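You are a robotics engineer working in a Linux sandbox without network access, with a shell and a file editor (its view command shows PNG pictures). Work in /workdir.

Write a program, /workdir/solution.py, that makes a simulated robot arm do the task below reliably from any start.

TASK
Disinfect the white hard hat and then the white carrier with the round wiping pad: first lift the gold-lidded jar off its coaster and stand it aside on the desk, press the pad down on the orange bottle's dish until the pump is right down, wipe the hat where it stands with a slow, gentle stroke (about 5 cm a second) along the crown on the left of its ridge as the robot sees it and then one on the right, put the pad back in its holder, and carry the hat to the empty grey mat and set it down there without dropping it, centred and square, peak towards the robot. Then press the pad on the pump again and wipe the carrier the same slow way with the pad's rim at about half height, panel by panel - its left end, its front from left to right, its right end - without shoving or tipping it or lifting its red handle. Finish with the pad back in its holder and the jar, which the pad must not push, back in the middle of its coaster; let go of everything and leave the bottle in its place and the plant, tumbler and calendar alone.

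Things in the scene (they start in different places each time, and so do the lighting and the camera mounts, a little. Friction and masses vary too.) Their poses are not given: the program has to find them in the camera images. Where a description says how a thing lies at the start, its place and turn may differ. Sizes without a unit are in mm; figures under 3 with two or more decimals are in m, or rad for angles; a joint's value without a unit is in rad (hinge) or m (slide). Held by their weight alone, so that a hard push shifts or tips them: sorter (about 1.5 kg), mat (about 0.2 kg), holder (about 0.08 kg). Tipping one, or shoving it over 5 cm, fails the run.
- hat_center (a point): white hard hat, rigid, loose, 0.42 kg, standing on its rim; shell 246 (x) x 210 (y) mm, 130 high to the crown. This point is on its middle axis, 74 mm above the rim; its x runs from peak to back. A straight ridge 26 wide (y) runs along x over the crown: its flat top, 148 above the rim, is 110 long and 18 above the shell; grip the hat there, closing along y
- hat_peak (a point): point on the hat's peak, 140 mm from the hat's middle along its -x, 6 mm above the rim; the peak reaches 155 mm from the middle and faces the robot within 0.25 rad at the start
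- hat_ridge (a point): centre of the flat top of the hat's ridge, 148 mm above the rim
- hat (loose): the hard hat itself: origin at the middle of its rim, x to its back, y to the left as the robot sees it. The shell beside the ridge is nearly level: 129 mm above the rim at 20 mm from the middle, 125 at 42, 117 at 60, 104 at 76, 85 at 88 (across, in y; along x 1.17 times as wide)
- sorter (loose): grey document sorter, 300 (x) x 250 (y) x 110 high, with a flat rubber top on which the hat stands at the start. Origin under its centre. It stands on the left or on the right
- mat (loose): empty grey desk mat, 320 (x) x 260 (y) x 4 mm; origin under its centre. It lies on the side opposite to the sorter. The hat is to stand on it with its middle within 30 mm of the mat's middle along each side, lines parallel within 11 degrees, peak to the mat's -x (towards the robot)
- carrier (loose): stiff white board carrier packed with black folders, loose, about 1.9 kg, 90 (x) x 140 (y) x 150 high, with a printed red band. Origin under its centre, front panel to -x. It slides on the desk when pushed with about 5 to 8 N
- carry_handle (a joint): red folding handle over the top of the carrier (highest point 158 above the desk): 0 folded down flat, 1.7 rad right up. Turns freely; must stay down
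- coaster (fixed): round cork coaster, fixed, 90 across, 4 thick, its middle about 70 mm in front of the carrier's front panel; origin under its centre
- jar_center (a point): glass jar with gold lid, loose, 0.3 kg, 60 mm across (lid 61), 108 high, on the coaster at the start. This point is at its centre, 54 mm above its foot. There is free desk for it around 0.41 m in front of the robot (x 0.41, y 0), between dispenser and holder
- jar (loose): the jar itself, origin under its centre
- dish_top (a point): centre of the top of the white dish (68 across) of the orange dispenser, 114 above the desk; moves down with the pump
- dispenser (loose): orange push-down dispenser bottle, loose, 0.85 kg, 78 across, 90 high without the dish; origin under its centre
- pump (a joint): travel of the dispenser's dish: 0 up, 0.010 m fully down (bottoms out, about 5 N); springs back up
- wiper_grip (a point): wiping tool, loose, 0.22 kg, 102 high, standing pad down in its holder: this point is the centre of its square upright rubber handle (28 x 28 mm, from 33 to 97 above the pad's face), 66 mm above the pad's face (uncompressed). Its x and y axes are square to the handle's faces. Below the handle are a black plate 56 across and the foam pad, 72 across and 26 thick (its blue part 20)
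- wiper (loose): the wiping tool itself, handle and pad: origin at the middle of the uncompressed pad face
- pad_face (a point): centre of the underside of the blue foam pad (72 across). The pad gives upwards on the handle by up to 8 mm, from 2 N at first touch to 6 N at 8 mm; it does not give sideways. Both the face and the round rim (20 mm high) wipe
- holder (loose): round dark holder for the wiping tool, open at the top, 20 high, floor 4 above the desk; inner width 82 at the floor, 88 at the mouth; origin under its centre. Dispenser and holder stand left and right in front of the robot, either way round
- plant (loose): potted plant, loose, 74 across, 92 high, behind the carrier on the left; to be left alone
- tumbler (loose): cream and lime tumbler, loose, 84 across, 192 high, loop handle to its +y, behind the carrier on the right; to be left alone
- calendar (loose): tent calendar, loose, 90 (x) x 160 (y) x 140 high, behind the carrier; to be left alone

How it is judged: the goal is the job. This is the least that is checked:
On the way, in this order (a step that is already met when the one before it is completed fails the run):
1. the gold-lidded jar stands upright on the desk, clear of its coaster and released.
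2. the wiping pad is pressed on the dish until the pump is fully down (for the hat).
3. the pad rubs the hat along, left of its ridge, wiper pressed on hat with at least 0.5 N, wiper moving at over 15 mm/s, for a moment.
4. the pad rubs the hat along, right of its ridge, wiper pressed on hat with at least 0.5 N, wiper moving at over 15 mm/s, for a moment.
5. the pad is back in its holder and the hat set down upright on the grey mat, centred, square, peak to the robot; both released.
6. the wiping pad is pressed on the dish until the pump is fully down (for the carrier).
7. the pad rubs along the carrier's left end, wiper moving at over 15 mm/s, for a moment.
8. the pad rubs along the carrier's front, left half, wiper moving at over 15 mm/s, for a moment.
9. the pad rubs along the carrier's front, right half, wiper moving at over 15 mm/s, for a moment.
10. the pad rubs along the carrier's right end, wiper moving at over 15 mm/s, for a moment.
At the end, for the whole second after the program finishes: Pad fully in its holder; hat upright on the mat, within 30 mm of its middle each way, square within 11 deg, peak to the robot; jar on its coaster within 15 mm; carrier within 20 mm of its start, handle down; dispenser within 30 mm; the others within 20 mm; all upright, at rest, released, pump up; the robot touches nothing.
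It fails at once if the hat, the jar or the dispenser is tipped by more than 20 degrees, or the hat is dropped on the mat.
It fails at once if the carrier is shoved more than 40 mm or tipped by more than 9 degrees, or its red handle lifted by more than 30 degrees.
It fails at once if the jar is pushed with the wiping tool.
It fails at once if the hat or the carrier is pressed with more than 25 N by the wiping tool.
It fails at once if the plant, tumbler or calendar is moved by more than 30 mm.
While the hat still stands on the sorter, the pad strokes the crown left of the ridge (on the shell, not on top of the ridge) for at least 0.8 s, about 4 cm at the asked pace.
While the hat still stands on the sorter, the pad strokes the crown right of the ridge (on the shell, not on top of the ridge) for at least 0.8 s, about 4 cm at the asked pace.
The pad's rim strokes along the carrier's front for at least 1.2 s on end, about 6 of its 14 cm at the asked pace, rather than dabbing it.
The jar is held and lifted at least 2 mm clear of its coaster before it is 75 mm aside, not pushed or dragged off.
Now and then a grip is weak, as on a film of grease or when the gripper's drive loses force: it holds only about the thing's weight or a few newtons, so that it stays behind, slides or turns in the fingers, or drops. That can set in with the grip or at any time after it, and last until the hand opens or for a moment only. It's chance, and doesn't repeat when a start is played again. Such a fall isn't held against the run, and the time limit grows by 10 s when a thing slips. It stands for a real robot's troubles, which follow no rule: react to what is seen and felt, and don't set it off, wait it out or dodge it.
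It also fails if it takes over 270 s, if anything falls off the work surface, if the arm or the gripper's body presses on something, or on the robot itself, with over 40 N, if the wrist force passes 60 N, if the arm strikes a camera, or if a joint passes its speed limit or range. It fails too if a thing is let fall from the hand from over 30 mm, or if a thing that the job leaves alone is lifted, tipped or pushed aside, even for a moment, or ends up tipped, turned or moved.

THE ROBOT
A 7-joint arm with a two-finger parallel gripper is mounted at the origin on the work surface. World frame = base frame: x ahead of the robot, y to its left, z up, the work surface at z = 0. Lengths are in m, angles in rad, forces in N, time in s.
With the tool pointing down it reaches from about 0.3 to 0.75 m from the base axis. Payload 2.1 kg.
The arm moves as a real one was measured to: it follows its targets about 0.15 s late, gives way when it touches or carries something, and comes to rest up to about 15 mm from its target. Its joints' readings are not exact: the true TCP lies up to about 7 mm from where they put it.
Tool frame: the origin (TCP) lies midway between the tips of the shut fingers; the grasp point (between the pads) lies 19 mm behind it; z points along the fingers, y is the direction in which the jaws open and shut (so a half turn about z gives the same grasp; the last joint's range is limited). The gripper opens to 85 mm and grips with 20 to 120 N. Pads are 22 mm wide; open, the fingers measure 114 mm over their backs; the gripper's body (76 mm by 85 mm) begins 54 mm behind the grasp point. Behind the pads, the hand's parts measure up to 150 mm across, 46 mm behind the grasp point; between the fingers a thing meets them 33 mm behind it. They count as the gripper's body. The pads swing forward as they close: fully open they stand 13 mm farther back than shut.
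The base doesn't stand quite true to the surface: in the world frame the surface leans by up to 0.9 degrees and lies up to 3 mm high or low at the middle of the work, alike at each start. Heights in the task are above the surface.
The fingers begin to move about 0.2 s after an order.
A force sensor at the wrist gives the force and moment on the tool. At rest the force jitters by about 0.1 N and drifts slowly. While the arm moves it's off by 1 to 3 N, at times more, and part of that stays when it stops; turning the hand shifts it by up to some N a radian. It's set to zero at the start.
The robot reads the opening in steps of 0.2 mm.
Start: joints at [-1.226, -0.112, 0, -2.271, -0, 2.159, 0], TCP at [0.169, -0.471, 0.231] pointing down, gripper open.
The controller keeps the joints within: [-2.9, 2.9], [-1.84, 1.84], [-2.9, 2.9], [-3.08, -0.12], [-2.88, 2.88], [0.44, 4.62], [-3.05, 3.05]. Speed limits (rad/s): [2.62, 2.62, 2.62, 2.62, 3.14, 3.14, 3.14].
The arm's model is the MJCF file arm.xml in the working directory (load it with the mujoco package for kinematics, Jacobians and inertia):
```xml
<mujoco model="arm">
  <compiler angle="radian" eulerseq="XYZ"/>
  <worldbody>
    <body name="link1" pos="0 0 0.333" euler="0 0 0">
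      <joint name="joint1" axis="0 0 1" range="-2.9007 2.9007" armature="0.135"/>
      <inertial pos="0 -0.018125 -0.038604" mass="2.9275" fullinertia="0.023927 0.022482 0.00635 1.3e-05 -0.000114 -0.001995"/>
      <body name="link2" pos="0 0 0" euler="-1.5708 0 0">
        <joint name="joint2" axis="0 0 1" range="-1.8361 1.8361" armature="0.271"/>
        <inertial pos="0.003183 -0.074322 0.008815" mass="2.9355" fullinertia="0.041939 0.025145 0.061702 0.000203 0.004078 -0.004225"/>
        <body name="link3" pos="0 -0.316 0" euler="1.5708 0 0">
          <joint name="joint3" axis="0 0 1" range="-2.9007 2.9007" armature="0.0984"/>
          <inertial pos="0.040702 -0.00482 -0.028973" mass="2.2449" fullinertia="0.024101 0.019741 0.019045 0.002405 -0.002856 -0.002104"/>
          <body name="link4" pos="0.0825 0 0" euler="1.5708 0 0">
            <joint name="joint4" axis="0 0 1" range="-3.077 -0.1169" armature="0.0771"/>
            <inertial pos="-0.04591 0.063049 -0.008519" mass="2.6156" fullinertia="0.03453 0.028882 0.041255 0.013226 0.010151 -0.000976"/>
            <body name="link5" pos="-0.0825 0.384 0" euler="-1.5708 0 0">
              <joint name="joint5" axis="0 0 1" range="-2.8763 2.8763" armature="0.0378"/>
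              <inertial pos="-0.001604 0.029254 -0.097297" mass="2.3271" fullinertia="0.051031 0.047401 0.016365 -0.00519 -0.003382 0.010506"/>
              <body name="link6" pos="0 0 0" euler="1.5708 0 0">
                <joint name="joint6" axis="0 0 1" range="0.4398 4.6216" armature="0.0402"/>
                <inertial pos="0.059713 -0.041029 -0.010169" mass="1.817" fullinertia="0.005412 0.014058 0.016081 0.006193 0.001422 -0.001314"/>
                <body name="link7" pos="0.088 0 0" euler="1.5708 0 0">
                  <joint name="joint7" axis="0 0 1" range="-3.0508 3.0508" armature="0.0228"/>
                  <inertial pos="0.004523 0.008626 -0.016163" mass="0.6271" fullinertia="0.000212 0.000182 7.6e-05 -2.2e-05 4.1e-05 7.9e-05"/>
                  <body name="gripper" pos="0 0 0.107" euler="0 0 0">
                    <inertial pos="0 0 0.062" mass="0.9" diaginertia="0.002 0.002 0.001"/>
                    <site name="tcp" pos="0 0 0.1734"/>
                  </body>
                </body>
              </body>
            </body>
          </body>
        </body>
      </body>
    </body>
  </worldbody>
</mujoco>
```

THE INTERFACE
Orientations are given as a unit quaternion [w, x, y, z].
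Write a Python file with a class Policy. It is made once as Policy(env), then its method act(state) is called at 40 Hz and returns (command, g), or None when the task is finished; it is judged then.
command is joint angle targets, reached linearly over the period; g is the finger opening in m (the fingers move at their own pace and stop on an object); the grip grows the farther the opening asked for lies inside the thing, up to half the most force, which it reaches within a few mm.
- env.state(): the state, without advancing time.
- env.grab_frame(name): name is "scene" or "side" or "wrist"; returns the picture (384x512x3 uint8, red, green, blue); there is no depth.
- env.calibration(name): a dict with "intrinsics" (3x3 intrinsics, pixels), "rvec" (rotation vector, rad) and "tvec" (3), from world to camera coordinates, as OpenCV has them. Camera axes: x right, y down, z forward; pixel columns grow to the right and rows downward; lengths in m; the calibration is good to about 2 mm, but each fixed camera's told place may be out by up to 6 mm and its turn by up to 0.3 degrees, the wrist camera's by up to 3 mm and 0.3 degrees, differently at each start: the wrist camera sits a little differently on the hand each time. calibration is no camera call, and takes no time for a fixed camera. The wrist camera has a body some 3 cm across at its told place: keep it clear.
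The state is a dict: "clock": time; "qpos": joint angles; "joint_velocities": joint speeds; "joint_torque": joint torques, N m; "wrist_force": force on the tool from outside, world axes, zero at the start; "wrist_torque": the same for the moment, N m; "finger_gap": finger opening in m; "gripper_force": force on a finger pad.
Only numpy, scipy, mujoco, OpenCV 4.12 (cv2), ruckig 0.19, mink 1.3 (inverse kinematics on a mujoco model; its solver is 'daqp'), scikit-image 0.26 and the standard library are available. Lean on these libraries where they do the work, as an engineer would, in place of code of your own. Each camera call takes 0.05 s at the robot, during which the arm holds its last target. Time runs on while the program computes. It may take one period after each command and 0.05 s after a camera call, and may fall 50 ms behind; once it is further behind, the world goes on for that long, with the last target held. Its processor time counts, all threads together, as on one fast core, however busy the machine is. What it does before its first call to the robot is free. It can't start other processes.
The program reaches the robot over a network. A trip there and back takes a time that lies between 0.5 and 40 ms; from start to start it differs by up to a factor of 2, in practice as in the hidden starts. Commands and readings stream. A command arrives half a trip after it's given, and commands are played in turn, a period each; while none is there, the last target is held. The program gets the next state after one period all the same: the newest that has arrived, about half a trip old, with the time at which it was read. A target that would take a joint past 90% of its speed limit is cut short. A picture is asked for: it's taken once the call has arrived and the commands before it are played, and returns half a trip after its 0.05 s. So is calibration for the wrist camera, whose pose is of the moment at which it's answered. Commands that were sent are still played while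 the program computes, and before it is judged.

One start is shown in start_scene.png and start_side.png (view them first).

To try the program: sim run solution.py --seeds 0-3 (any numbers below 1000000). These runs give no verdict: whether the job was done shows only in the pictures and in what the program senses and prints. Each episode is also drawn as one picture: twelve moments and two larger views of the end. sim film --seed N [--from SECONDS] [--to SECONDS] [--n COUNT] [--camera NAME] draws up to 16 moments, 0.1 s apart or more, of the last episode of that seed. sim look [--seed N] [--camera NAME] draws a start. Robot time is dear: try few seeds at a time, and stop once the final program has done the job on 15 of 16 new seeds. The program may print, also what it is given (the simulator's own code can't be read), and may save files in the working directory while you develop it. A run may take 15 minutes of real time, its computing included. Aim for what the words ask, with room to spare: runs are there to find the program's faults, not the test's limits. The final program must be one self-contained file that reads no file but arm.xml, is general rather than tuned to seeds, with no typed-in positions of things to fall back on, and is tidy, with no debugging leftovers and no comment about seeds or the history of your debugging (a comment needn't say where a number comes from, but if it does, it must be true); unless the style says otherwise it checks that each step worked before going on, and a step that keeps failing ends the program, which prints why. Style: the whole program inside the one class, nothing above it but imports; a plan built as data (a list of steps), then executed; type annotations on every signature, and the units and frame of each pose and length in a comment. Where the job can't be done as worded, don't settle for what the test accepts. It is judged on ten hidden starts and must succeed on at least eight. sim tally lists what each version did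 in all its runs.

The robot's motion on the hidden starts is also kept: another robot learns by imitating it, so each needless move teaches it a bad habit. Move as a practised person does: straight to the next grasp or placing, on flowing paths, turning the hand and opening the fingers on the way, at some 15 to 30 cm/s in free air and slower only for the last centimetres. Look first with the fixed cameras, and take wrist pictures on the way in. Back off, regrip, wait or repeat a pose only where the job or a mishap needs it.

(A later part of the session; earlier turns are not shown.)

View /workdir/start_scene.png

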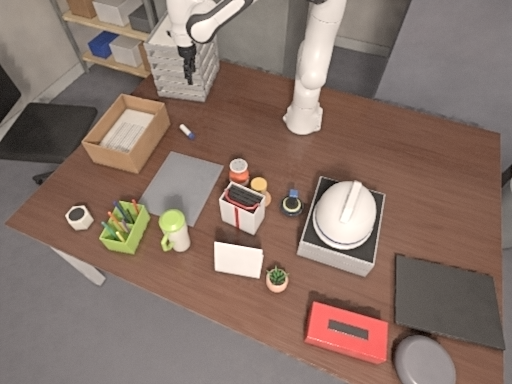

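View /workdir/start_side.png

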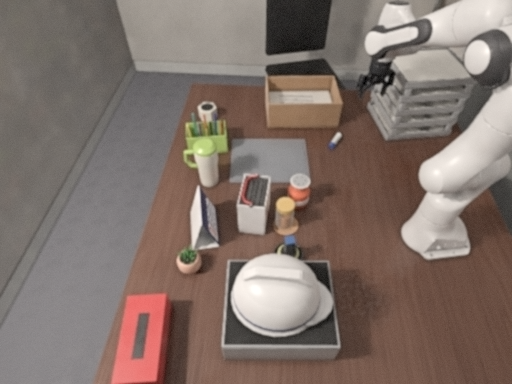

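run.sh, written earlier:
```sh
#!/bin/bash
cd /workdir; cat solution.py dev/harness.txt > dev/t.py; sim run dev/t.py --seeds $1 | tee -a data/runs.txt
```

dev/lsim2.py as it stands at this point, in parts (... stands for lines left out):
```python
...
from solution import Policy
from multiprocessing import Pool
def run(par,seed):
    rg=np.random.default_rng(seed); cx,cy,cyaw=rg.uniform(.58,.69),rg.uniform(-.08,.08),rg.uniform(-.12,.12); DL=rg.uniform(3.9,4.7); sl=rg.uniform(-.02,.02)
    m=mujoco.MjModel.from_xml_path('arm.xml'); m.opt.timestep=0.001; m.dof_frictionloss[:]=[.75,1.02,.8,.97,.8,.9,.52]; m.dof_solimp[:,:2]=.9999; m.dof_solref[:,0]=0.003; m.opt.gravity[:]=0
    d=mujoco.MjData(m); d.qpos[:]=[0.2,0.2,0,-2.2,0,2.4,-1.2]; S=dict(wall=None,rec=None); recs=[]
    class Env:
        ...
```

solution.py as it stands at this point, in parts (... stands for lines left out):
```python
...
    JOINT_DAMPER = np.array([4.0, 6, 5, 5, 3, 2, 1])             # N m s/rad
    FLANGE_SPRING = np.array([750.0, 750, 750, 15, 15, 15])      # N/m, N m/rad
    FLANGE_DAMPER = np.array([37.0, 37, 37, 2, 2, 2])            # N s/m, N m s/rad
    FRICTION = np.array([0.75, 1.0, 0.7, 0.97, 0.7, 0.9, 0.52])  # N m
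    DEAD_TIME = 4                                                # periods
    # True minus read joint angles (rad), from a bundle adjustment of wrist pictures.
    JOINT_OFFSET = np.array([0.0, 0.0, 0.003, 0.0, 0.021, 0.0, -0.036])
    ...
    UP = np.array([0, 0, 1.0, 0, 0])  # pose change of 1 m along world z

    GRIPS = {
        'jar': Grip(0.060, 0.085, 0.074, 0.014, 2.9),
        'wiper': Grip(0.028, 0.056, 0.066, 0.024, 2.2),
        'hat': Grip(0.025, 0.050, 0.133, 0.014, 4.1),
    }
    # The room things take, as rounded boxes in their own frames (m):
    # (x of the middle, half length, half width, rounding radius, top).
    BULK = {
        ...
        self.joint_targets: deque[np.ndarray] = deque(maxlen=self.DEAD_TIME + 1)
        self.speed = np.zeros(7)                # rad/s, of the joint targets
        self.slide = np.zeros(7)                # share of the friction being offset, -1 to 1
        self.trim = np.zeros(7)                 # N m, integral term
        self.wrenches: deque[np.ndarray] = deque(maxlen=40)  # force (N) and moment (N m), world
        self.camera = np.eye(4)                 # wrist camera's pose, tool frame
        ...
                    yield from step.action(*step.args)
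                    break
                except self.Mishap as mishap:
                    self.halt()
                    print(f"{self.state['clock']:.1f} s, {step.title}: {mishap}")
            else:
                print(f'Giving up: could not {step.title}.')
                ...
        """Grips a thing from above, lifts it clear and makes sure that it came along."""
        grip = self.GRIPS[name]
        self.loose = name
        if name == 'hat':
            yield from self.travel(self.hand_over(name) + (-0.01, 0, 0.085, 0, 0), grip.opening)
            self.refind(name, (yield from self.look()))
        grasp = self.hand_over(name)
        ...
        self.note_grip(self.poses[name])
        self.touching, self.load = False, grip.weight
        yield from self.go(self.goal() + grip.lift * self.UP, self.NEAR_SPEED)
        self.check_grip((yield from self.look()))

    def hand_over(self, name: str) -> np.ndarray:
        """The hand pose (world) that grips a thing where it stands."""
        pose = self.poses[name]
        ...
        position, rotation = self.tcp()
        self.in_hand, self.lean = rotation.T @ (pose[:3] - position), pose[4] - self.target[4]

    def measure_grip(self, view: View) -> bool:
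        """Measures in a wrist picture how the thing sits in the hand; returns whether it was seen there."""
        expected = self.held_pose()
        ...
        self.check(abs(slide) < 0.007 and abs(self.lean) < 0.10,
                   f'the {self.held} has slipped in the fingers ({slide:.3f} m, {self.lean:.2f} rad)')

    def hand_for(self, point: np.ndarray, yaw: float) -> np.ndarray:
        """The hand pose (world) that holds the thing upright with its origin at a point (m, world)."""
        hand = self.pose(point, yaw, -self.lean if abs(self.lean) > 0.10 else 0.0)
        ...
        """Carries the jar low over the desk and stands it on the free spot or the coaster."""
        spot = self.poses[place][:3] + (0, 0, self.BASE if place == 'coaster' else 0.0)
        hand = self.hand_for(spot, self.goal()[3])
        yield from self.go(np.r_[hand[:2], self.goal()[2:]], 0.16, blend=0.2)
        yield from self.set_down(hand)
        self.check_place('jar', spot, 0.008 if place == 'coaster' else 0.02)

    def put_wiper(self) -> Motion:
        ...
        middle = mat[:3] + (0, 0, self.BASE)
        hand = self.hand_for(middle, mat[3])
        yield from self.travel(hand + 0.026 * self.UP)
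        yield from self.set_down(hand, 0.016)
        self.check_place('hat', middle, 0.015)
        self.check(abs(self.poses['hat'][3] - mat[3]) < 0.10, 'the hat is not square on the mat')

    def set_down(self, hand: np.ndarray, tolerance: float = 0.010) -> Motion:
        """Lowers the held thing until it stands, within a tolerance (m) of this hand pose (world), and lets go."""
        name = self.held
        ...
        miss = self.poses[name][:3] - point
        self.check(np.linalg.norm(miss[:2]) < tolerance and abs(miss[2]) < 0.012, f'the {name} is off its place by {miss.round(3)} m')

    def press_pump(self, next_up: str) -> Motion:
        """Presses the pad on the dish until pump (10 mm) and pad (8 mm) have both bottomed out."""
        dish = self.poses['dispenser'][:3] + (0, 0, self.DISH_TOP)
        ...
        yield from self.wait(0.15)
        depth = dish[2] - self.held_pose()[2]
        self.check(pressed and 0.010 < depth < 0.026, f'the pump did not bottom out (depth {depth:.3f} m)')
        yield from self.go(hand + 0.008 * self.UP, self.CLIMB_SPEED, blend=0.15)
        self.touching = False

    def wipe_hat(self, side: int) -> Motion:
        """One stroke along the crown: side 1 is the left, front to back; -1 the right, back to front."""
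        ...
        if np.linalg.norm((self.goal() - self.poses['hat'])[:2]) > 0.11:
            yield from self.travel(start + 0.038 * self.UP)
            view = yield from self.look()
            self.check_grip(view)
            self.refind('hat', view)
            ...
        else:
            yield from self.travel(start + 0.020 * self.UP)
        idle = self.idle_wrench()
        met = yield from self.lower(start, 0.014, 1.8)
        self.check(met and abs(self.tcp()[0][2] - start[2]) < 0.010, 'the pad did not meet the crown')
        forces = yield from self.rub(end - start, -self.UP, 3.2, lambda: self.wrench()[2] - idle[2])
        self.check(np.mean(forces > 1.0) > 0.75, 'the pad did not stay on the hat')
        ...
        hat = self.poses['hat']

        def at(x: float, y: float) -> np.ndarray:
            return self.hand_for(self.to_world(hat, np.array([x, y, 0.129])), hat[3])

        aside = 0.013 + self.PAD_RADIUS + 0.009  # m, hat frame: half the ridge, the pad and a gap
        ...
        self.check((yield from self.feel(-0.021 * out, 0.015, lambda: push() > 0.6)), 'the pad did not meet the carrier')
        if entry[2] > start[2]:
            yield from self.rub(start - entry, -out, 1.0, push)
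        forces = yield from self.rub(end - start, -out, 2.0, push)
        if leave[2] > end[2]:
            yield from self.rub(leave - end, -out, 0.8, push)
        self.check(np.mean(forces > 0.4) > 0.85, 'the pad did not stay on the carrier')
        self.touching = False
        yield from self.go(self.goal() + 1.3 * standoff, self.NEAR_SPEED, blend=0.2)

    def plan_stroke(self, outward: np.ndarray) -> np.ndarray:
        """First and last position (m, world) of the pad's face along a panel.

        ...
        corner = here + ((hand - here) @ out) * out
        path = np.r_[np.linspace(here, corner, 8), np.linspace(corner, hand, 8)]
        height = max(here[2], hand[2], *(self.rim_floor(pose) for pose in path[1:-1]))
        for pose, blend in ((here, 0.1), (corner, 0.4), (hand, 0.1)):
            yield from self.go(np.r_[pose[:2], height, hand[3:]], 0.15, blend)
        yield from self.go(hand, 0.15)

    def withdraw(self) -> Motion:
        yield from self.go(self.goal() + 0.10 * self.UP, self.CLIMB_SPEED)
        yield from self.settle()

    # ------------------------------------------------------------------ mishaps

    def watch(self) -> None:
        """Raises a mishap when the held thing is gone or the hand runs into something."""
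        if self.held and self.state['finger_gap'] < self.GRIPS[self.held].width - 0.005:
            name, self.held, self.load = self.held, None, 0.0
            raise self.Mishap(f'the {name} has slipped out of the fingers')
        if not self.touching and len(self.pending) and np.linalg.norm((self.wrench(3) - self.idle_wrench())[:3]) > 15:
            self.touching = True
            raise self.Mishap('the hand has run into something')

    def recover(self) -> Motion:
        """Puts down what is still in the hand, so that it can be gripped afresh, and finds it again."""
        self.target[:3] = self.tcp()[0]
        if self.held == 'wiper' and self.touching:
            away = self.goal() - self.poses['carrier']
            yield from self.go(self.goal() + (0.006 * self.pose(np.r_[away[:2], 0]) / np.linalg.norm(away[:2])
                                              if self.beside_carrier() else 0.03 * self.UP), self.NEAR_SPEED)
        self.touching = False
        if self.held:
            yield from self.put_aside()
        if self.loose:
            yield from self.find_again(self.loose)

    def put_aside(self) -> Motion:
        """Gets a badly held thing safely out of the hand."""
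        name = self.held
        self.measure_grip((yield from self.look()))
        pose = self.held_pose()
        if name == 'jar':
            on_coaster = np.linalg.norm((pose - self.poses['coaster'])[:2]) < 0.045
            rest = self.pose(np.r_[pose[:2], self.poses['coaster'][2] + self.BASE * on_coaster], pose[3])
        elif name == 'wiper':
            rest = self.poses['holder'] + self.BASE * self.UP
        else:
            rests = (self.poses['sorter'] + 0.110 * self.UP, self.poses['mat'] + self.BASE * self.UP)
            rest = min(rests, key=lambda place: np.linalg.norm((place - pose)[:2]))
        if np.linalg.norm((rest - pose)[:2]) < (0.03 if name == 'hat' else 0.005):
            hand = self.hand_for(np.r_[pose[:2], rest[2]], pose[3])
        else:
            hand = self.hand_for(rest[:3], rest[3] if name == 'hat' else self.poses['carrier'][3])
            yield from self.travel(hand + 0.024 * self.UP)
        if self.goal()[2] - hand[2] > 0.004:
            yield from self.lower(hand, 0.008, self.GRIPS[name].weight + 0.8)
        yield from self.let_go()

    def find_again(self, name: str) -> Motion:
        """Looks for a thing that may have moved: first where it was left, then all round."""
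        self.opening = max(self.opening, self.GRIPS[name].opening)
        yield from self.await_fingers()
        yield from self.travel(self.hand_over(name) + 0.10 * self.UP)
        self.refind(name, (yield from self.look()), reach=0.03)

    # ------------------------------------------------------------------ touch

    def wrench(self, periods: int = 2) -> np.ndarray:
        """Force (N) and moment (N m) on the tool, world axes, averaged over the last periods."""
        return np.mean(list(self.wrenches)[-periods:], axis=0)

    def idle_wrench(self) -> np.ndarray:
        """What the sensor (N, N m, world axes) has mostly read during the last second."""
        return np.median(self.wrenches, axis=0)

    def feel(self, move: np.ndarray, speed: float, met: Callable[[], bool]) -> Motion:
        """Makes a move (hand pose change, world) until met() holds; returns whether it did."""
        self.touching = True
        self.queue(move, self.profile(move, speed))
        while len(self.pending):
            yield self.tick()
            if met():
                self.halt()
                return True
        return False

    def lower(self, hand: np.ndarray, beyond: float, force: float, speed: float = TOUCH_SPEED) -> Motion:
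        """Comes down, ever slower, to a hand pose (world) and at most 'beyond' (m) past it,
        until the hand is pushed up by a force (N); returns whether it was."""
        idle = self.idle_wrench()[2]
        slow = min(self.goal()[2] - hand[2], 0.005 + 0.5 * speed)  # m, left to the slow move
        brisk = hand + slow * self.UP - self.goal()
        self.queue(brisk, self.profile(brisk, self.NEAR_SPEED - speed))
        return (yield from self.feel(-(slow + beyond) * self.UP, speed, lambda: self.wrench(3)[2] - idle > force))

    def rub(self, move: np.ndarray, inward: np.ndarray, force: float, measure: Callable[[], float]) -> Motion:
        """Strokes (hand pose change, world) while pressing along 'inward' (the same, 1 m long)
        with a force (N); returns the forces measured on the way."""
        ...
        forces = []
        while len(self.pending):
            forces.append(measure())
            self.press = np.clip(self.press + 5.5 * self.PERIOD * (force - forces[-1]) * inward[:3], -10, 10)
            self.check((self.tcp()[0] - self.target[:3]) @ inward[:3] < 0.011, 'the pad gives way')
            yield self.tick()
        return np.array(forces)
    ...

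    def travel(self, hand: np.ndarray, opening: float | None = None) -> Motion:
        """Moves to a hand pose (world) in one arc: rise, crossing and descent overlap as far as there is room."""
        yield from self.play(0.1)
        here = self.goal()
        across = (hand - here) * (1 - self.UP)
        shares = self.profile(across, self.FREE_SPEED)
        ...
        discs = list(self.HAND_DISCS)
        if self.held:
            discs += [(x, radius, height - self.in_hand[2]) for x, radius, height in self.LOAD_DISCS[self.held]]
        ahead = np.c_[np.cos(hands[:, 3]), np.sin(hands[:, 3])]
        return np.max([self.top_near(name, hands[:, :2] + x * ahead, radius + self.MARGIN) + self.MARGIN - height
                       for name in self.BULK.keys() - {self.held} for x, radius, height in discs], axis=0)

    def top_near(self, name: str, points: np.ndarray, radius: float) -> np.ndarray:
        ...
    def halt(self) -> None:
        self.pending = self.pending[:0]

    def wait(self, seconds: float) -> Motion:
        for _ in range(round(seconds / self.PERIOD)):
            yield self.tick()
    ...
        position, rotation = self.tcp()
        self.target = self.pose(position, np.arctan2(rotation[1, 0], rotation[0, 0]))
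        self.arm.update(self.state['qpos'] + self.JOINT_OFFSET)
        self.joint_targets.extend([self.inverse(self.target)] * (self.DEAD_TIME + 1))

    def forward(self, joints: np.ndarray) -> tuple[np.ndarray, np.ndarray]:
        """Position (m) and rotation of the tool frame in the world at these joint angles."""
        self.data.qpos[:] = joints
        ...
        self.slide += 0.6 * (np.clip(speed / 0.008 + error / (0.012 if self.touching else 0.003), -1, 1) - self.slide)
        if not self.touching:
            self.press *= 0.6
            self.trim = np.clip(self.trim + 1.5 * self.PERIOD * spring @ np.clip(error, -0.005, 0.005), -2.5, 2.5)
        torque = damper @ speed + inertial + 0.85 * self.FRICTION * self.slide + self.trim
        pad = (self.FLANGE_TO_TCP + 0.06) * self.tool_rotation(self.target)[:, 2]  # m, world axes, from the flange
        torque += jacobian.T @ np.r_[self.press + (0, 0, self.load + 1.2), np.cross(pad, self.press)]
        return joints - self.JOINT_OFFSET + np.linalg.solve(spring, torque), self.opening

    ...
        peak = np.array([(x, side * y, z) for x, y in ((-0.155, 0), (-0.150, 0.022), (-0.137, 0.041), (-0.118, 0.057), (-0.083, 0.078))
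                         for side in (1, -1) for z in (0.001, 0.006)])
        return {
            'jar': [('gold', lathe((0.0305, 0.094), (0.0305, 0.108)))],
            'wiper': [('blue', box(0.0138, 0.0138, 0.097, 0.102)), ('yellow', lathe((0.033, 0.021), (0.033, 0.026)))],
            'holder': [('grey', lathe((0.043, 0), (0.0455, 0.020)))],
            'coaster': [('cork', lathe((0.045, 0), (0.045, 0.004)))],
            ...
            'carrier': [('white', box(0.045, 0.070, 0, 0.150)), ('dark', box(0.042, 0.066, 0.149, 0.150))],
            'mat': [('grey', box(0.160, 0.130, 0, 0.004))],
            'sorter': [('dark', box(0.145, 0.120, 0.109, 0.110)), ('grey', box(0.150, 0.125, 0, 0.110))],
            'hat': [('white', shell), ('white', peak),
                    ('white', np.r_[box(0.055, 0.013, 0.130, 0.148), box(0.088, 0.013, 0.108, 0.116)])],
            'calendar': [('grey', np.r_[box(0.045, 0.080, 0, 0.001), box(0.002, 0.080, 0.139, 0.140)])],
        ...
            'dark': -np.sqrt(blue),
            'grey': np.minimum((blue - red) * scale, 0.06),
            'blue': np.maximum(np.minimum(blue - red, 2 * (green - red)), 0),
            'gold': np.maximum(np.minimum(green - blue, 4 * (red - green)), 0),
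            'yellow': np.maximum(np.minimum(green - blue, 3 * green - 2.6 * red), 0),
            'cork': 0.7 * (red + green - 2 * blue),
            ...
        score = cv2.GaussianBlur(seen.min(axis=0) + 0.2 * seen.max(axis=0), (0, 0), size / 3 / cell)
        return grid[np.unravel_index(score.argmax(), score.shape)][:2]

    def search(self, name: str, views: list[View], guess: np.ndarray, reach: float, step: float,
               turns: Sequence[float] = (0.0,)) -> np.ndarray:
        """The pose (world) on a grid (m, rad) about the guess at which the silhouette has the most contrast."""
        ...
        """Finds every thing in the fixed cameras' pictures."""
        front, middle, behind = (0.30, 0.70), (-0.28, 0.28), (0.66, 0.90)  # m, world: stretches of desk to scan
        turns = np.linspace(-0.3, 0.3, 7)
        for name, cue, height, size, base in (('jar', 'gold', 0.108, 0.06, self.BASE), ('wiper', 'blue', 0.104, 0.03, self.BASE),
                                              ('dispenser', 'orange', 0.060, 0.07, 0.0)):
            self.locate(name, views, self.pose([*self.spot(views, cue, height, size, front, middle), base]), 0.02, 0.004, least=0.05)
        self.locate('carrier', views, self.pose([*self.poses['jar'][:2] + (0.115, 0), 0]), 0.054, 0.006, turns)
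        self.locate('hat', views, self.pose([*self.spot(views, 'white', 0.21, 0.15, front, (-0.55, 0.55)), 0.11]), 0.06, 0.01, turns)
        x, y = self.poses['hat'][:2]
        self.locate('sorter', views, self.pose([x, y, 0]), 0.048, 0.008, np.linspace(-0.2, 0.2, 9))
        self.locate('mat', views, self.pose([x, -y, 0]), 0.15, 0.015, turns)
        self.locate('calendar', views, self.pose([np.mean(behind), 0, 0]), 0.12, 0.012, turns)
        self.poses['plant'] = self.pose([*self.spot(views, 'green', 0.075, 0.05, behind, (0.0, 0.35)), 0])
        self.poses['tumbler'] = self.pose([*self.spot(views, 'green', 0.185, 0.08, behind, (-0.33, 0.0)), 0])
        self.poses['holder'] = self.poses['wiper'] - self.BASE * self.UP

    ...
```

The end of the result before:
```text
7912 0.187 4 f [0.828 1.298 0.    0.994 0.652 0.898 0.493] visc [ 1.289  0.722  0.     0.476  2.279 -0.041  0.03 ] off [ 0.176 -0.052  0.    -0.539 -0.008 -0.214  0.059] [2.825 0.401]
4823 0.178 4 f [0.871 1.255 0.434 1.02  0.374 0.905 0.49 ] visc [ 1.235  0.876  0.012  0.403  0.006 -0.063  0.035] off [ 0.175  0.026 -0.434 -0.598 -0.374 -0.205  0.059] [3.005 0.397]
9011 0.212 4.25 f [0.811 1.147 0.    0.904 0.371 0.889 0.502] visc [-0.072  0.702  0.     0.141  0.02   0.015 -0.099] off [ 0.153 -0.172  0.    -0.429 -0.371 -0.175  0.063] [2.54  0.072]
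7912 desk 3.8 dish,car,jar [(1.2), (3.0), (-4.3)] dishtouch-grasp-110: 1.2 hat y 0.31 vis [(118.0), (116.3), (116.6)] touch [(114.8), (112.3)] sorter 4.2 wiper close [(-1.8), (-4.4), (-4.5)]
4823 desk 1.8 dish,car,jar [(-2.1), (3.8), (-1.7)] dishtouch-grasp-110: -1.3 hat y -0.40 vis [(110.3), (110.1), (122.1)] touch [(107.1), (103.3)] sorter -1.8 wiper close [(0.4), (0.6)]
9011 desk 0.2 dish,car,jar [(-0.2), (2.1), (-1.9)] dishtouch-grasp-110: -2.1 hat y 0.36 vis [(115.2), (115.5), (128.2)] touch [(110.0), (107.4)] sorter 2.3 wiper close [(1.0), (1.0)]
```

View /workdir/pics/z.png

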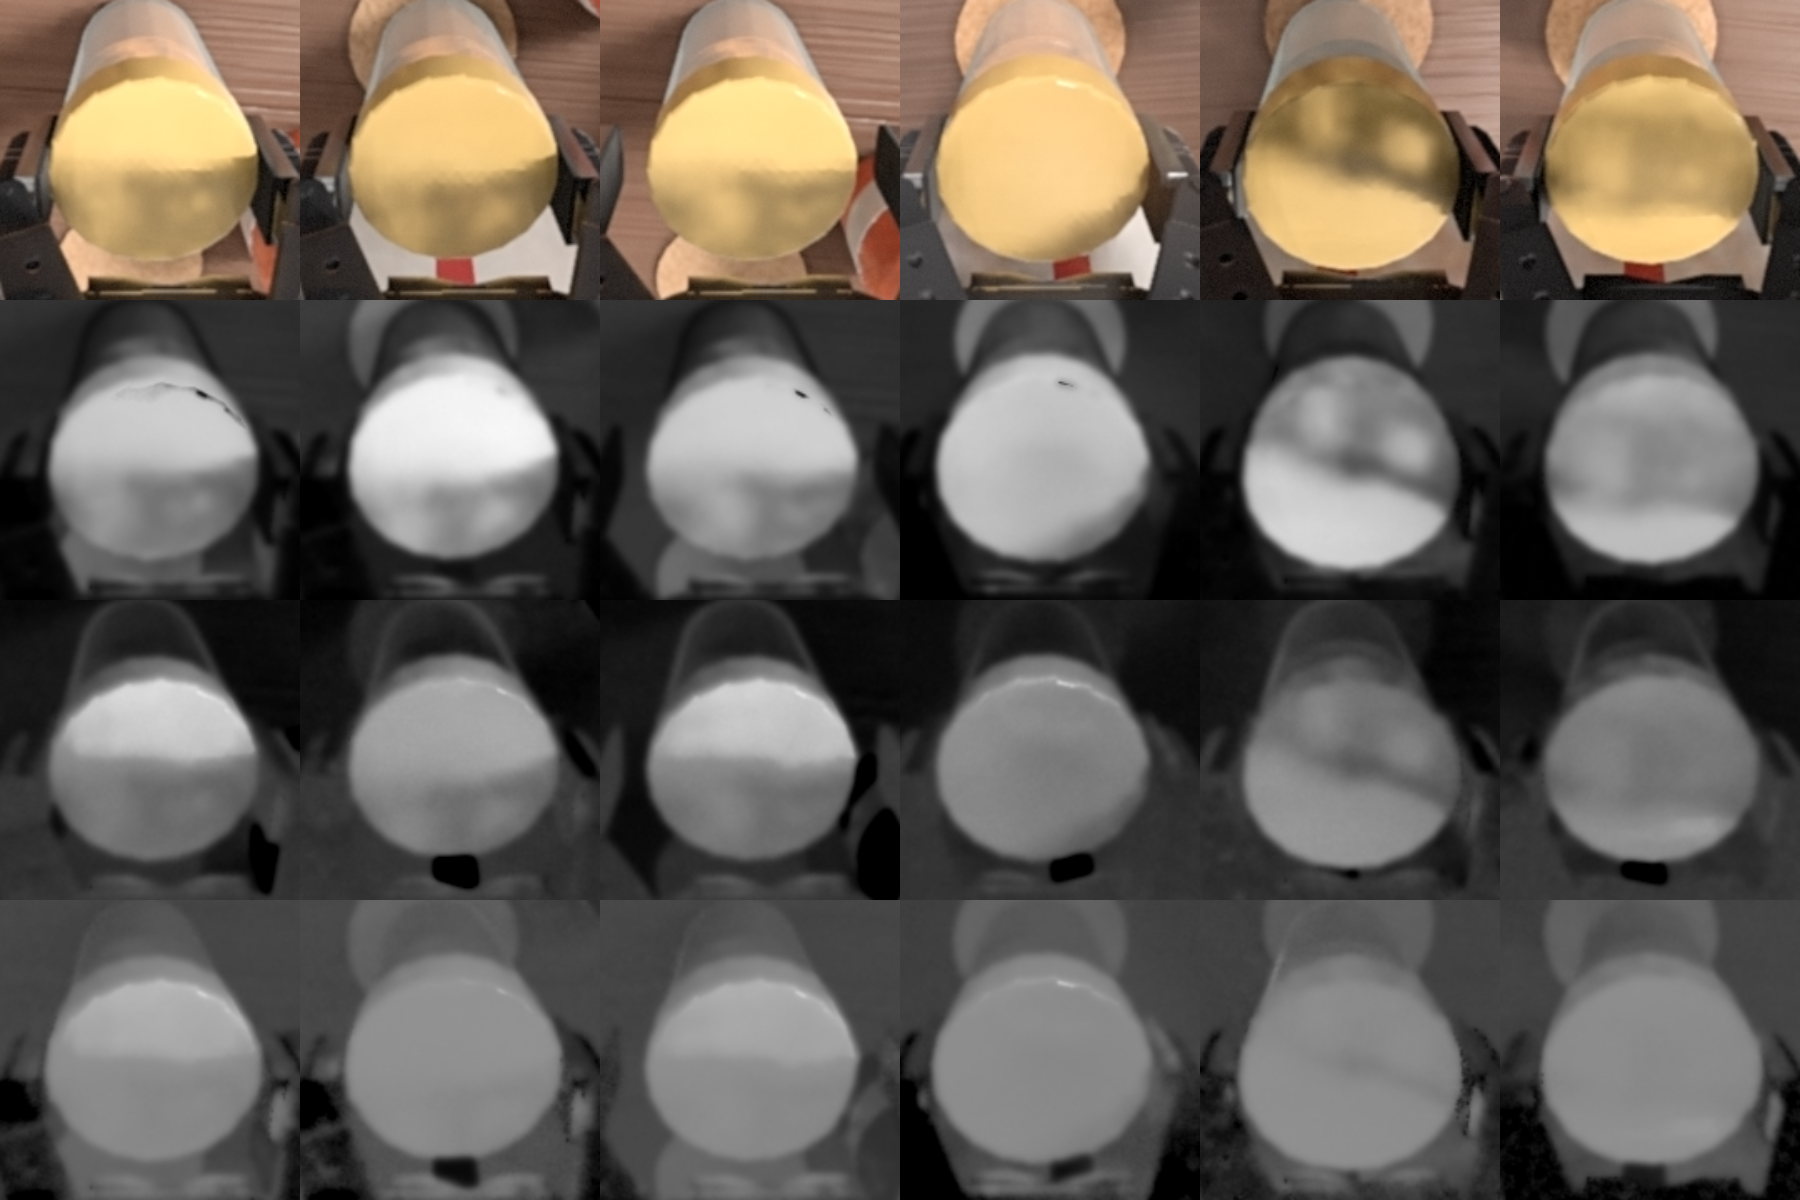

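```bash
cd /workdir; python - <<'E'
s=open('solution.py').read()
def rep(a,b):
    global s
    assert s.count(a)>=1,a
    s=s.replace(a,b)
def between(a,b,new):
    global s
    i=s.index(a); j=s.index(b,i); s=s[:i]+new+s[j:]
rep("np.array([0.75, 1.0, 0.7, 0.97, 0.7, 0.9, 0.52])  # N m\n","np.array([0.83, 1.2, 0.7, 1.0, 0.7, 0.9, 0.5])    # N m\n    SAG = 2.8                                                    # N, weight at the flange that it does not offset\n")
rep("self.load + 1.2","self.load + self.SAG")
rep("self.trim = np.zeros(7)                 # N m, integral term","self.trim = np.array([0.17, 0, 0, -0.5, 0, -0.2, 0.06])  # N m, integral term, from its usual value")
rep("self.trim = np.clip(self.trim + 1.5 * self.PERIOD * spring @ np.clip(error, -0.005, 0.005), -2.5, 2.5)",
    "gain = 1.2 / (1 + (np.abs(speed).max() / 0.1) ** 2)  # 1/s\n            self.trim = np.clip(self.trim + gain * self.PERIOD * spring @ np.clip(error, -0.005, 0.005), -2, 2)")
rep("Grip(0.060, 0.085, 0.074, 0.014, 2.9)","Grip(0.060, 0.085, 0.076, 0.040, 2.9)")
rep("Grip(0.025, 0.050, 0.133, 0.014, 4.1)","Grip(0.025, 0.050, 0.133, 0.022, 4.1)")
rep("'hat': [('white', shell), ('white', peak),","'hat': [('white', shell * bloom), ('white', peak * bloom),")
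rep("        return {\n            'jar': [('gold'","        bloom = np.array([1.008, 1.008, 1])  # the white hat looks a little larger than it is\n        return {\n            'jar': [('gold'")
rep("np.minimum(green - blue, 4 * (red - green))","np.minimum(1.5 * green - 0.5 * red - blue, 4 * (red - green) + 0.1)")
between("        if name == 'hat':\n            yield from self.travel(self.hand_over","    def hand_over",'''        if name == 'hat' and np.linalg.norm((self.goal() - self.hand_over(name))[:2]) > 0.05:
            yield from self.travel(self.hand_over(name) + (-0.01, 0, 0.085, 0, 0), grip.opening)
            self.refind(name, (yield from self.look()))
        grasp = self.hand_over(name)
        yield from self.travel(grasp + 0.012 * self.UP, grip.opening)
        yield from self.go(grasp, self.NEAR_SPEED, blend=0.05)
        self.touching, self.opening = True, grip.width - 0.010
        yield from self.await_fingers()
        self.check(abs(self.state['finger_gap'] - grip.width) < 0.004, f'the fingers did not close on the {name}')
        self.held = name
        self.note_grip(self.poses[name])
        self.in_hand[1] = 0.0  # the jaws have centred it
        self.touching, self.load = False, grip.weight
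        yield from self.go(self.goal() + grip.lift * self.UP, self.CLIMB_SPEED, blend=0.15)
        if name == 'wiper':  # the others are now lifted by more than the fingers overlap them, so watch() would tell
            self.check_wiper((yield from self.look()))

''')
between("    def measure_grip","    def hand_for",'''    def sight_wiper(self, view: View) -> np.ndarray | None:
        """The held wiper's pose (world) in a wrist picture, allowing for its having slid or turned in the fingers."""
        expected = self.held_pose()
        position, rotation = self.tcp()
        pivot = position - 0.019 * rotation[:, 2]  # m, world: the grasp point
        origin = self.rotation(expected).T @ (expected[:3] - pivot)
        guesses = []
        for turn, slide in itertools.product(np.linspace(-0.6, 0.6, 31), np.linspace(-0.016, 0.032, 25)):
            guess = expected + (0, 0, 0, 0, turn)
            guess[:3] = pivot + self.rotation(guess) @ (origin - (0, 0, slide))
            guesses.append(guess)
        scores = self.contrast('wiper', view, expected, np.array(guesses), 2.5)
        for guess in (expected, guesses[scores.argmax()]):
            pose, quality = self.fit('wiper', [view], guess, 0.01, 0.1)
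            if quality > (0.65 if guess is expected else 0.4):
                return pose
        return None

    def check_wiper(self, view: View) -> None:
        """Makes sure that the wiper has neither slid nor turned in the fingers."""
        pose, expected = self.sight_wiper(view), self.held_pose()
        self.check(pose is not None, 'the wiper is not to be seen in the hand')
        slide, turn = (pose - expected)[[2, 4]]
        self.check(abs(slide) < 0.008 and abs(turn) < 0.10, f'the wiper has slipped in the fingers ({slide:.3f} m, {turn:.2f} rad)')
        self.note_grip(np.r_[pose[:2], expected[2:]])

''')
rep("self.check_grip(","self.check_wiper(")
between("        yield from self.go(np.r_[hand[:2], self.goal()[2:]], 0.16","        self.check_place('jar'",'''        yield from self.go(np.r_[hand[:2], self.goal()[2:]], self.CLIMB_SPEED, blend=0.2)
        yield from self.set_down(hand, 0.04)
''')
rep("self.set_down(hand, 0.016)","self.set_down(hand, 0.02)")
between("    def set_down","    def press_pump",'''    def set_down(self, hand: np.ndarray, early: float = 0.010) -> Motion:
        """Lowers the held thing until it stands, at most 'early' (m) above this hand pose (world), and lets go."""
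        name = self.held
        yield from self.lower(hand, 0.014, 1.35 * self.GRIPS[name].weight)
        self.check(self.tcp()[0][2] - hand[2] < early, f'the {name} has caught on something')
        yield from self.let_go(hand[2] - self.in_hand[2])

    def let_go(self, level: float) -> Motion:
        """Opens the fingers on a thing that stands at a level (m, world z)."""
        self.poses[self.held] = self.pose([*self.held_pose()[:2], level], self.target[3])
        self.opening = self.GRIPS[self.held].opening
        self.held, self.load, self.touching = None, 0.0, True
        self.ease_off()
        yield from self.await_fingers()
        self.touching = False

    def check_place(self, name: str, point: np.ndarray, tolerance: float) -> None:
        """Makes sure that the thing just let go stands within a tolerance (m) of a point (m, world)."""
        self.refind(name, self.wrist_view(), reach=0.009)
        miss = self.poses[name][:3] - point
        self.check(np.linalg.norm(miss[:2]) < tolerance and abs(miss[2]) < 0.014, f'the {name} is off its place by {miss.round(3)} m')
        self.poses[name][2] = point[2]

''')
rep("""        yield from self.go(hand + 0.008 * self.UP, self.CLIMB_SPEED, blend=0.15)
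        self.touching = False
""","""        self.ease_off()
        self.touching = False
""")
rep("np.array([x, y, 0.129])","np.array([x, y, 0.127])")
rep("met = yield from self.lower(start, 0.014, 1.8)\n        self.check(met and abs(self.tcp()[0][2] - start[2]) < 0.010,","met = yield from self.lower(start, 0.018, 1.8)\n        self.check(met and self.tcp()[0][2] - start[2] < 0.010,")
between("        for pose, blend in ((here, 0.1)","    def withdraw",'''        stations = [np.r_[pose[:2], height, hand[3:]] for pose in (here, corner, hand)] + [hand]
        for station, blend in zip(stations, (0.15, 0.4, 0.15, 0.0)):
            if np.linalg.norm(station - self.goal()) > 0.001:
                yield from self.go(station, self.CLIMB_SPEED, blend)

''')
rep("self.NEAR_SPEED, blend=0.2)\n\n    def plan_stroke","self.NEAR_SPEED, blend=0.3)\n\n    def plan_stroke")
rep("            self.press = np.clip(self.press + 5.5 * self.PERIOD * (force - forces[-1]) * inward[:3], -10, 10)\n",
"            gain = 4.0 if forces[-1] > 0.7 * force else 9.0  # 1/s; quicker when the contact is about to be lost\n            self.press = np.clip(self.press + gain * self.PERIOD * (force - forces[-1]) * inward[:3], -10, 10)\n")
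rep("-out, 2.0, push","-out, 2.2, push")
between("    def watch","    # ------------------------------------------------------------------ touch",'''    def watch(self) -> None:
        """Raises a mishap when the held thing is gone or the hand runs into something."""
        if self.held and self.state['finger_gap'] < self.GRIPS[self.held].width - 0.005:
            name, below = self.held, self.held_pose()
            if np.linalg.norm((below - self.poses[name])[:2]) > 0.02:
                self.poses[name] = self.pose([*below[:2], self.poses['holder'][2]], below[3])
            self.held, self.load = None, 0.0
            raise self.Mishap(f'the {name} has slipped out of the fingers')
        if not self.touching and len(self.pending) and np.linalg.norm((self.wrench(3) - self.idle_wrench())[:3]) > 20:
            self.touching = True
            self.halt()
            raise self.Mishap('the hand has run into something')

    def recover(self) -> Motion:
        """Puts down what is still in the hand, so that it can be gripped afresh, and finds it again."""
        if self.touching:
            self.halt()
            self.ease_off()
            self.touching = False
            if self.held == 'wiper' and self.beside_carrier():
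                away = (self.goal() - self.poses['carrier']) * (1, 1, 0, 0, 0)
                yield from self.go(self.goal() + 0.006 * away / np.linalg.norm(away), self.NEAR_SPEED)
            elif self.held:
                yield from self.go(self.goal() + 0.025 * self.UP, self.NEAR_SPEED)
        else:
            yield from self.brake()
        if self.held:
            yield from self.put_aside()
        if self.loose:
            yield from self.find_again(self.loose)

    def put_aside(self) -> Motion:
        """Gets a badly held thing safely out of the hand."""
        name, pose = self.held, self.held_pose()
        if name == 'wiper':
            view = yield from self.look()
            seen = self.sight_wiper(view)
            if seen is not None:
                self.note_grip(seen)
            rest = self.pose(self.poses['holder'][:3] + (0, 0, self.BASE), self.poses['carrier'][3])
        elif name == 'jar':
            rest = self.pose([*pose[:2], self.poses['coaster'][2]], pose[3])
        else:
            rests = (self.poses['sorter'] + 0.110 * self.UP, self.poses['mat'] + self.BASE * self.UP)
            rest = min(rests, key=lambda place: np.linalg.norm((place - pose)[:2]))
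        pose = self.held_pose()
        if np.linalg.norm((rest - pose)[:2]) < 0.005:
            hand = self.hand_for(rest[:3], pose[3])
        else:
            hand = self.hand_for(rest[:3], rest[3])
            yield from self.travel(hand + 0.024 * self.UP)
        if self.goal()[2] - hand[2] > 0.005:
            yield from self.lower(hand, 0.008, 1.35 * self.GRIPS[name].weight)
        yield from self.let_go(rest[2])

    def find_again(self, name: str) -> Motion:
        """Looks for a thing that may have moved: first from where the hand is, then from higher up."""
        self.opening = max(self.opening, self.GRIPS[name].opening)
        yield from self.await_fingers()
        if self.spot_loose(name, [(yield from self.look())], 0.02):
            return
        yield from self.travel(self.pose([*self.poses[name][:2], 0.36 if name == 'hat' else 0.30], self.target[3]))
        self.check(self.spot_loose(name, [(yield from self.look())], 0.20), f'the {name} is not to be found standing upright')

    def spot_loose(self, name: str, views: list[View], reach: float) -> bool:
        """Searches within a reach (m) for a thing standing on the desk or the sorter; returns whether it was found."""
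        cue, height, size = self.MARKS[name]
        last, finds = self.poses[name], []
        levels = [last[2]] if reach < 0.05 else [self.poses['holder'][2] + 0.002, self.poses['sorter'][2] + 0.110]
        for level in levels:
            guess = self.pose([*last[:2], level], last[3])
            if reach > 0.05:
                guess[:2] = self.spot(views, cue, level + height, size, last[0] + (-reach, reach), last[1] + (-reach, reach))
            wide = name == 'hat' and reach > 0.05
            turns = np.linspace(-0.75, 0.75, 11) if wide or name == 'wiper' else (0.0,)
            finds.append(self.fit(name, views, self.search(name, views, guess, 0.06 if wide else 0.02, 0.006 if wide else 0.002, turns), 0.003))
        pose, quality = max(finds, key=lambda find: find[1])
        if quality > 0.6:
            self.poses[name] = pose
        return quality > 0.6

''')
rep("last[0] + (-reach, reach), last[1] + (-reach, reach))","(last[0] - reach, last[0] + reach), (last[1] - reach, last[1] + reach))")
rep("""                    self.halt()
                    print(""","""                    print(""")
rep("    # The room things take","""    # What a thing is first spotted by: colour cue, its height (m, own frame) and its size (m).
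    MARKS = {
        'jar': ('gold', 0.104, 0.06), 'wiper': ('blue', 0.100, 0.03), 'dispenser': ('orange', 0.060, 0.07),
        'hat': ('white', 0.100, 0.15), 'plant': ('green', 0.075, 0.05), 'tumbler': ('green', 0.185, 0.08),
    }
    # The room things take""")
between("        for name, cue, height, size, base in (('jar'","        x, y = self.poses['hat']",'''
        def marked(name: str, level: float, x_range: Sequence[float], y_range: Sequence[float]) -> np.ndarray:
            cue, height, size = self.MARKS[name]
            return self.pose([*self.spot(views, cue, level + height, size, x_range, y_range), level])

        for name, level in (('jar', self.BASE), ('wiper', self.BASE), ('dispenser', 0.0)):
            self.locate(name, views, marked(name, level, front, middle), 0.02, 0.004, least=0.05)
        self.locate('carrier', views, self.pose([*self.poses['jar'][:2] + (0.115, 0), 0]), 0.054, 0.006, turns)
        self.locate('hat', views, marked('hat', 0.110, front, (-0.55, 0.55)), 0.06, 0.01, turns)
''')
rep("self.pose([*self.spot(views, 'green', 0.075, 0.05, behind, (0.0, 0.35)), 0])","marked('plant', 0.0, behind, (0.0, 0.35))")
rep("self.pose([*self.spot(views, 'green', 0.185, 0.08, behind, (-0.33, 0.0)), 0])","marked('tumbler', 0.0, behind, (-0.33, 0.0))")
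between("    def search(","    def fit(",'''    def contrast(self, name: str, view: View, pose: np.ndarray, trials: np.ndarray, width: float) -> np.ndarray:
        """For trial poses near a pose (world), how well the silhouette stands out, 'width' pixels to either side."""
        scores = np.zeros(len(trials))
        rotations = Rotation.from_euler('ZY', trials[:, 3:]).as_matrix()
        for cue, points, normals in self.outline(name, pose, view, 32):
            pixels = self.project(view, points @ rotations.transpose(0, 2, 1) + trials[:, None, :3])
            inside, outside = (self.sample(view.cues[cue], pixels + way * width * normals) for way in (-1, 1))
            scores += np.clip(inside - outside, -0.1, 0.25).sum(axis=1)
        return scores

    def search(self, name: str, views: list[View], guess: np.ndarray, reach: float, step: float,
               turns: Sequence[float] = (0.0,)) -> np.ndarray:
        """The pose (world) on a grid (m, rad) about the guess at which the silhouette has the most contrast."""
        ticks = np.arange(-reach, reach + step / 2, step)
        shifts = np.array(list(itertools.product(ticks, ticks, [0], [0], [0])))
        widths = [max(1.5, 0.55 * step * np.linalg.norm(view.matrix[0, :3]) / np.linalg.norm(view.eye - guess[:3])) for view in views]
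        poses = [guess + (0, 0, 0, turn, 0) for turn in turns]
        scores = np.array([sum(self.contrast(name, view, pose, pose + shifts, width) for view, width in zip(views, widths)) for pose in poses])
        turn, shift = np.unravel_index(scores.argmax(), scores.shape)
        return poses[turn] + shifts[shift]

''')
rep('''    def wait(self, seconds''','''    def brake(self) -> Motion:
        """Drops the queued moves and slows down smoothly."""
        self.pending = self.pending[:1] * np.linspace(1, 0, 9)[1:, None] if len(self.pending) else self.pending
        yield from self.play(0.0)

    def ease_off(self) -> None:
        """Moves the target to where the hand is, so that it stops leaning on what it touches."""
        self.target[:3] = self.tcp()[0]
        self.joint_targets.extend([self.inverse(self.target)] * (self.DEAD_TIME + 1))
        self.speed = np.zeros(7)

    def wait(self, seconds''')
rep("        self.joint_targets.extend([self.inverse(self.target)] * (self.DEAD_TIME + 1))\n\n    def forward","        self.ease_off()\n\n    def forward")
rep("        yield from self.play(0.1)\n        here = self.goal()","        yield from self.play(0.15)\n        here = self.goal()")
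rep("""radius + self.MARGIN) + self.MARGIN - height
""","""radius + self.MARGIN) + headroom(name) - height
""")
rep("""        ahead = np.c_[""","""
        def headroom(name: str) -> float:
            return self.MARGIN + (0.02 if (self.held, name) == ('wiper', 'jar') else 0.0)  # m; enough even if the wiper has slid

        ahead = np.c_[""")
open('solution.py','w').write(s)
E
sed -i 's/\[.75,1.02,.8,.97,.8,.9,.52\]/[.85,1.28,.8,1.0,.8,.9,.5]/; s/-J\[2\]\*1.5/-J[2]*2.8-np.array([0.17,0,0,-.5,0,-.2,.06])/; s/cyaw=rg.uniform(.58,.69),rg.uniform(-.08,.08),rg.uniform(-.12,.12)/cyaw=rg.uniform(.58,.69),rg.uniform(-.05,.05),rg.uniform(-.06,.06)/' dev/lsim2.py; OMP_NUM_THREADS=1 python dev/lsim2.py "[dict(F=2.2)]"; dev/run.sh 4-7
```

```text
{'F': 2.2} mean [0.   2.21 0.18 0.02 3.44 0.59 0.   2.91 0.38] max [0.   2.38 0.23 0.03 4.23 0.79 0.   3.07 0.5 ]
seed 4: ran (71.23 s, 0.13 s of it while the program computed)
  peaks (forces smoothed over 0.04 s; joint_speed as a share of its limit): {'wrist_N': 10.0, 'joint_speed': 0.57}
  printed:
    log 6379_16321
seed 5: ran (70.72 s, 0.15 s of it while the program computed)
  peaks (forces smoothed over 0.04 s; joint_speed as a share of its limit): {'wrist_N': 12.64, 'joint_speed': 0.47}
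  printed:
    log 3414_16321
seed 6: ran (72.43 s, 0.13 s of it while the program computed)
  peaks (forces smoothed over 0.04 s; joint_speed as a share of its limit): {'wrist_N': 10.69, 'joint_speed': 0.49}
  printed:
    log 9521_16321
    32.7 s, carry the hat to the mat: the hat has slipped out of the fingers
seed 7: ran (70.68 s, 0.14 s of it while the program computed)
  peaks (forces smoothed over 0.04 s; joint_speed as a share of its limit): {'wrist_N': 10.82, 'joint_speed': 0.49}
  printed:
    log 5930_16321
seed 4 drawn, picture: /workdir/pics/film_27_4.png
seed 5 drawn, picture: /workdir/pics/film_27_5.png
seed 6 drawn, picture: /workdir/pics/film_27_6.png
seed 7 drawn, picture: /workdir/pics/film_27_7.png
4 run
```

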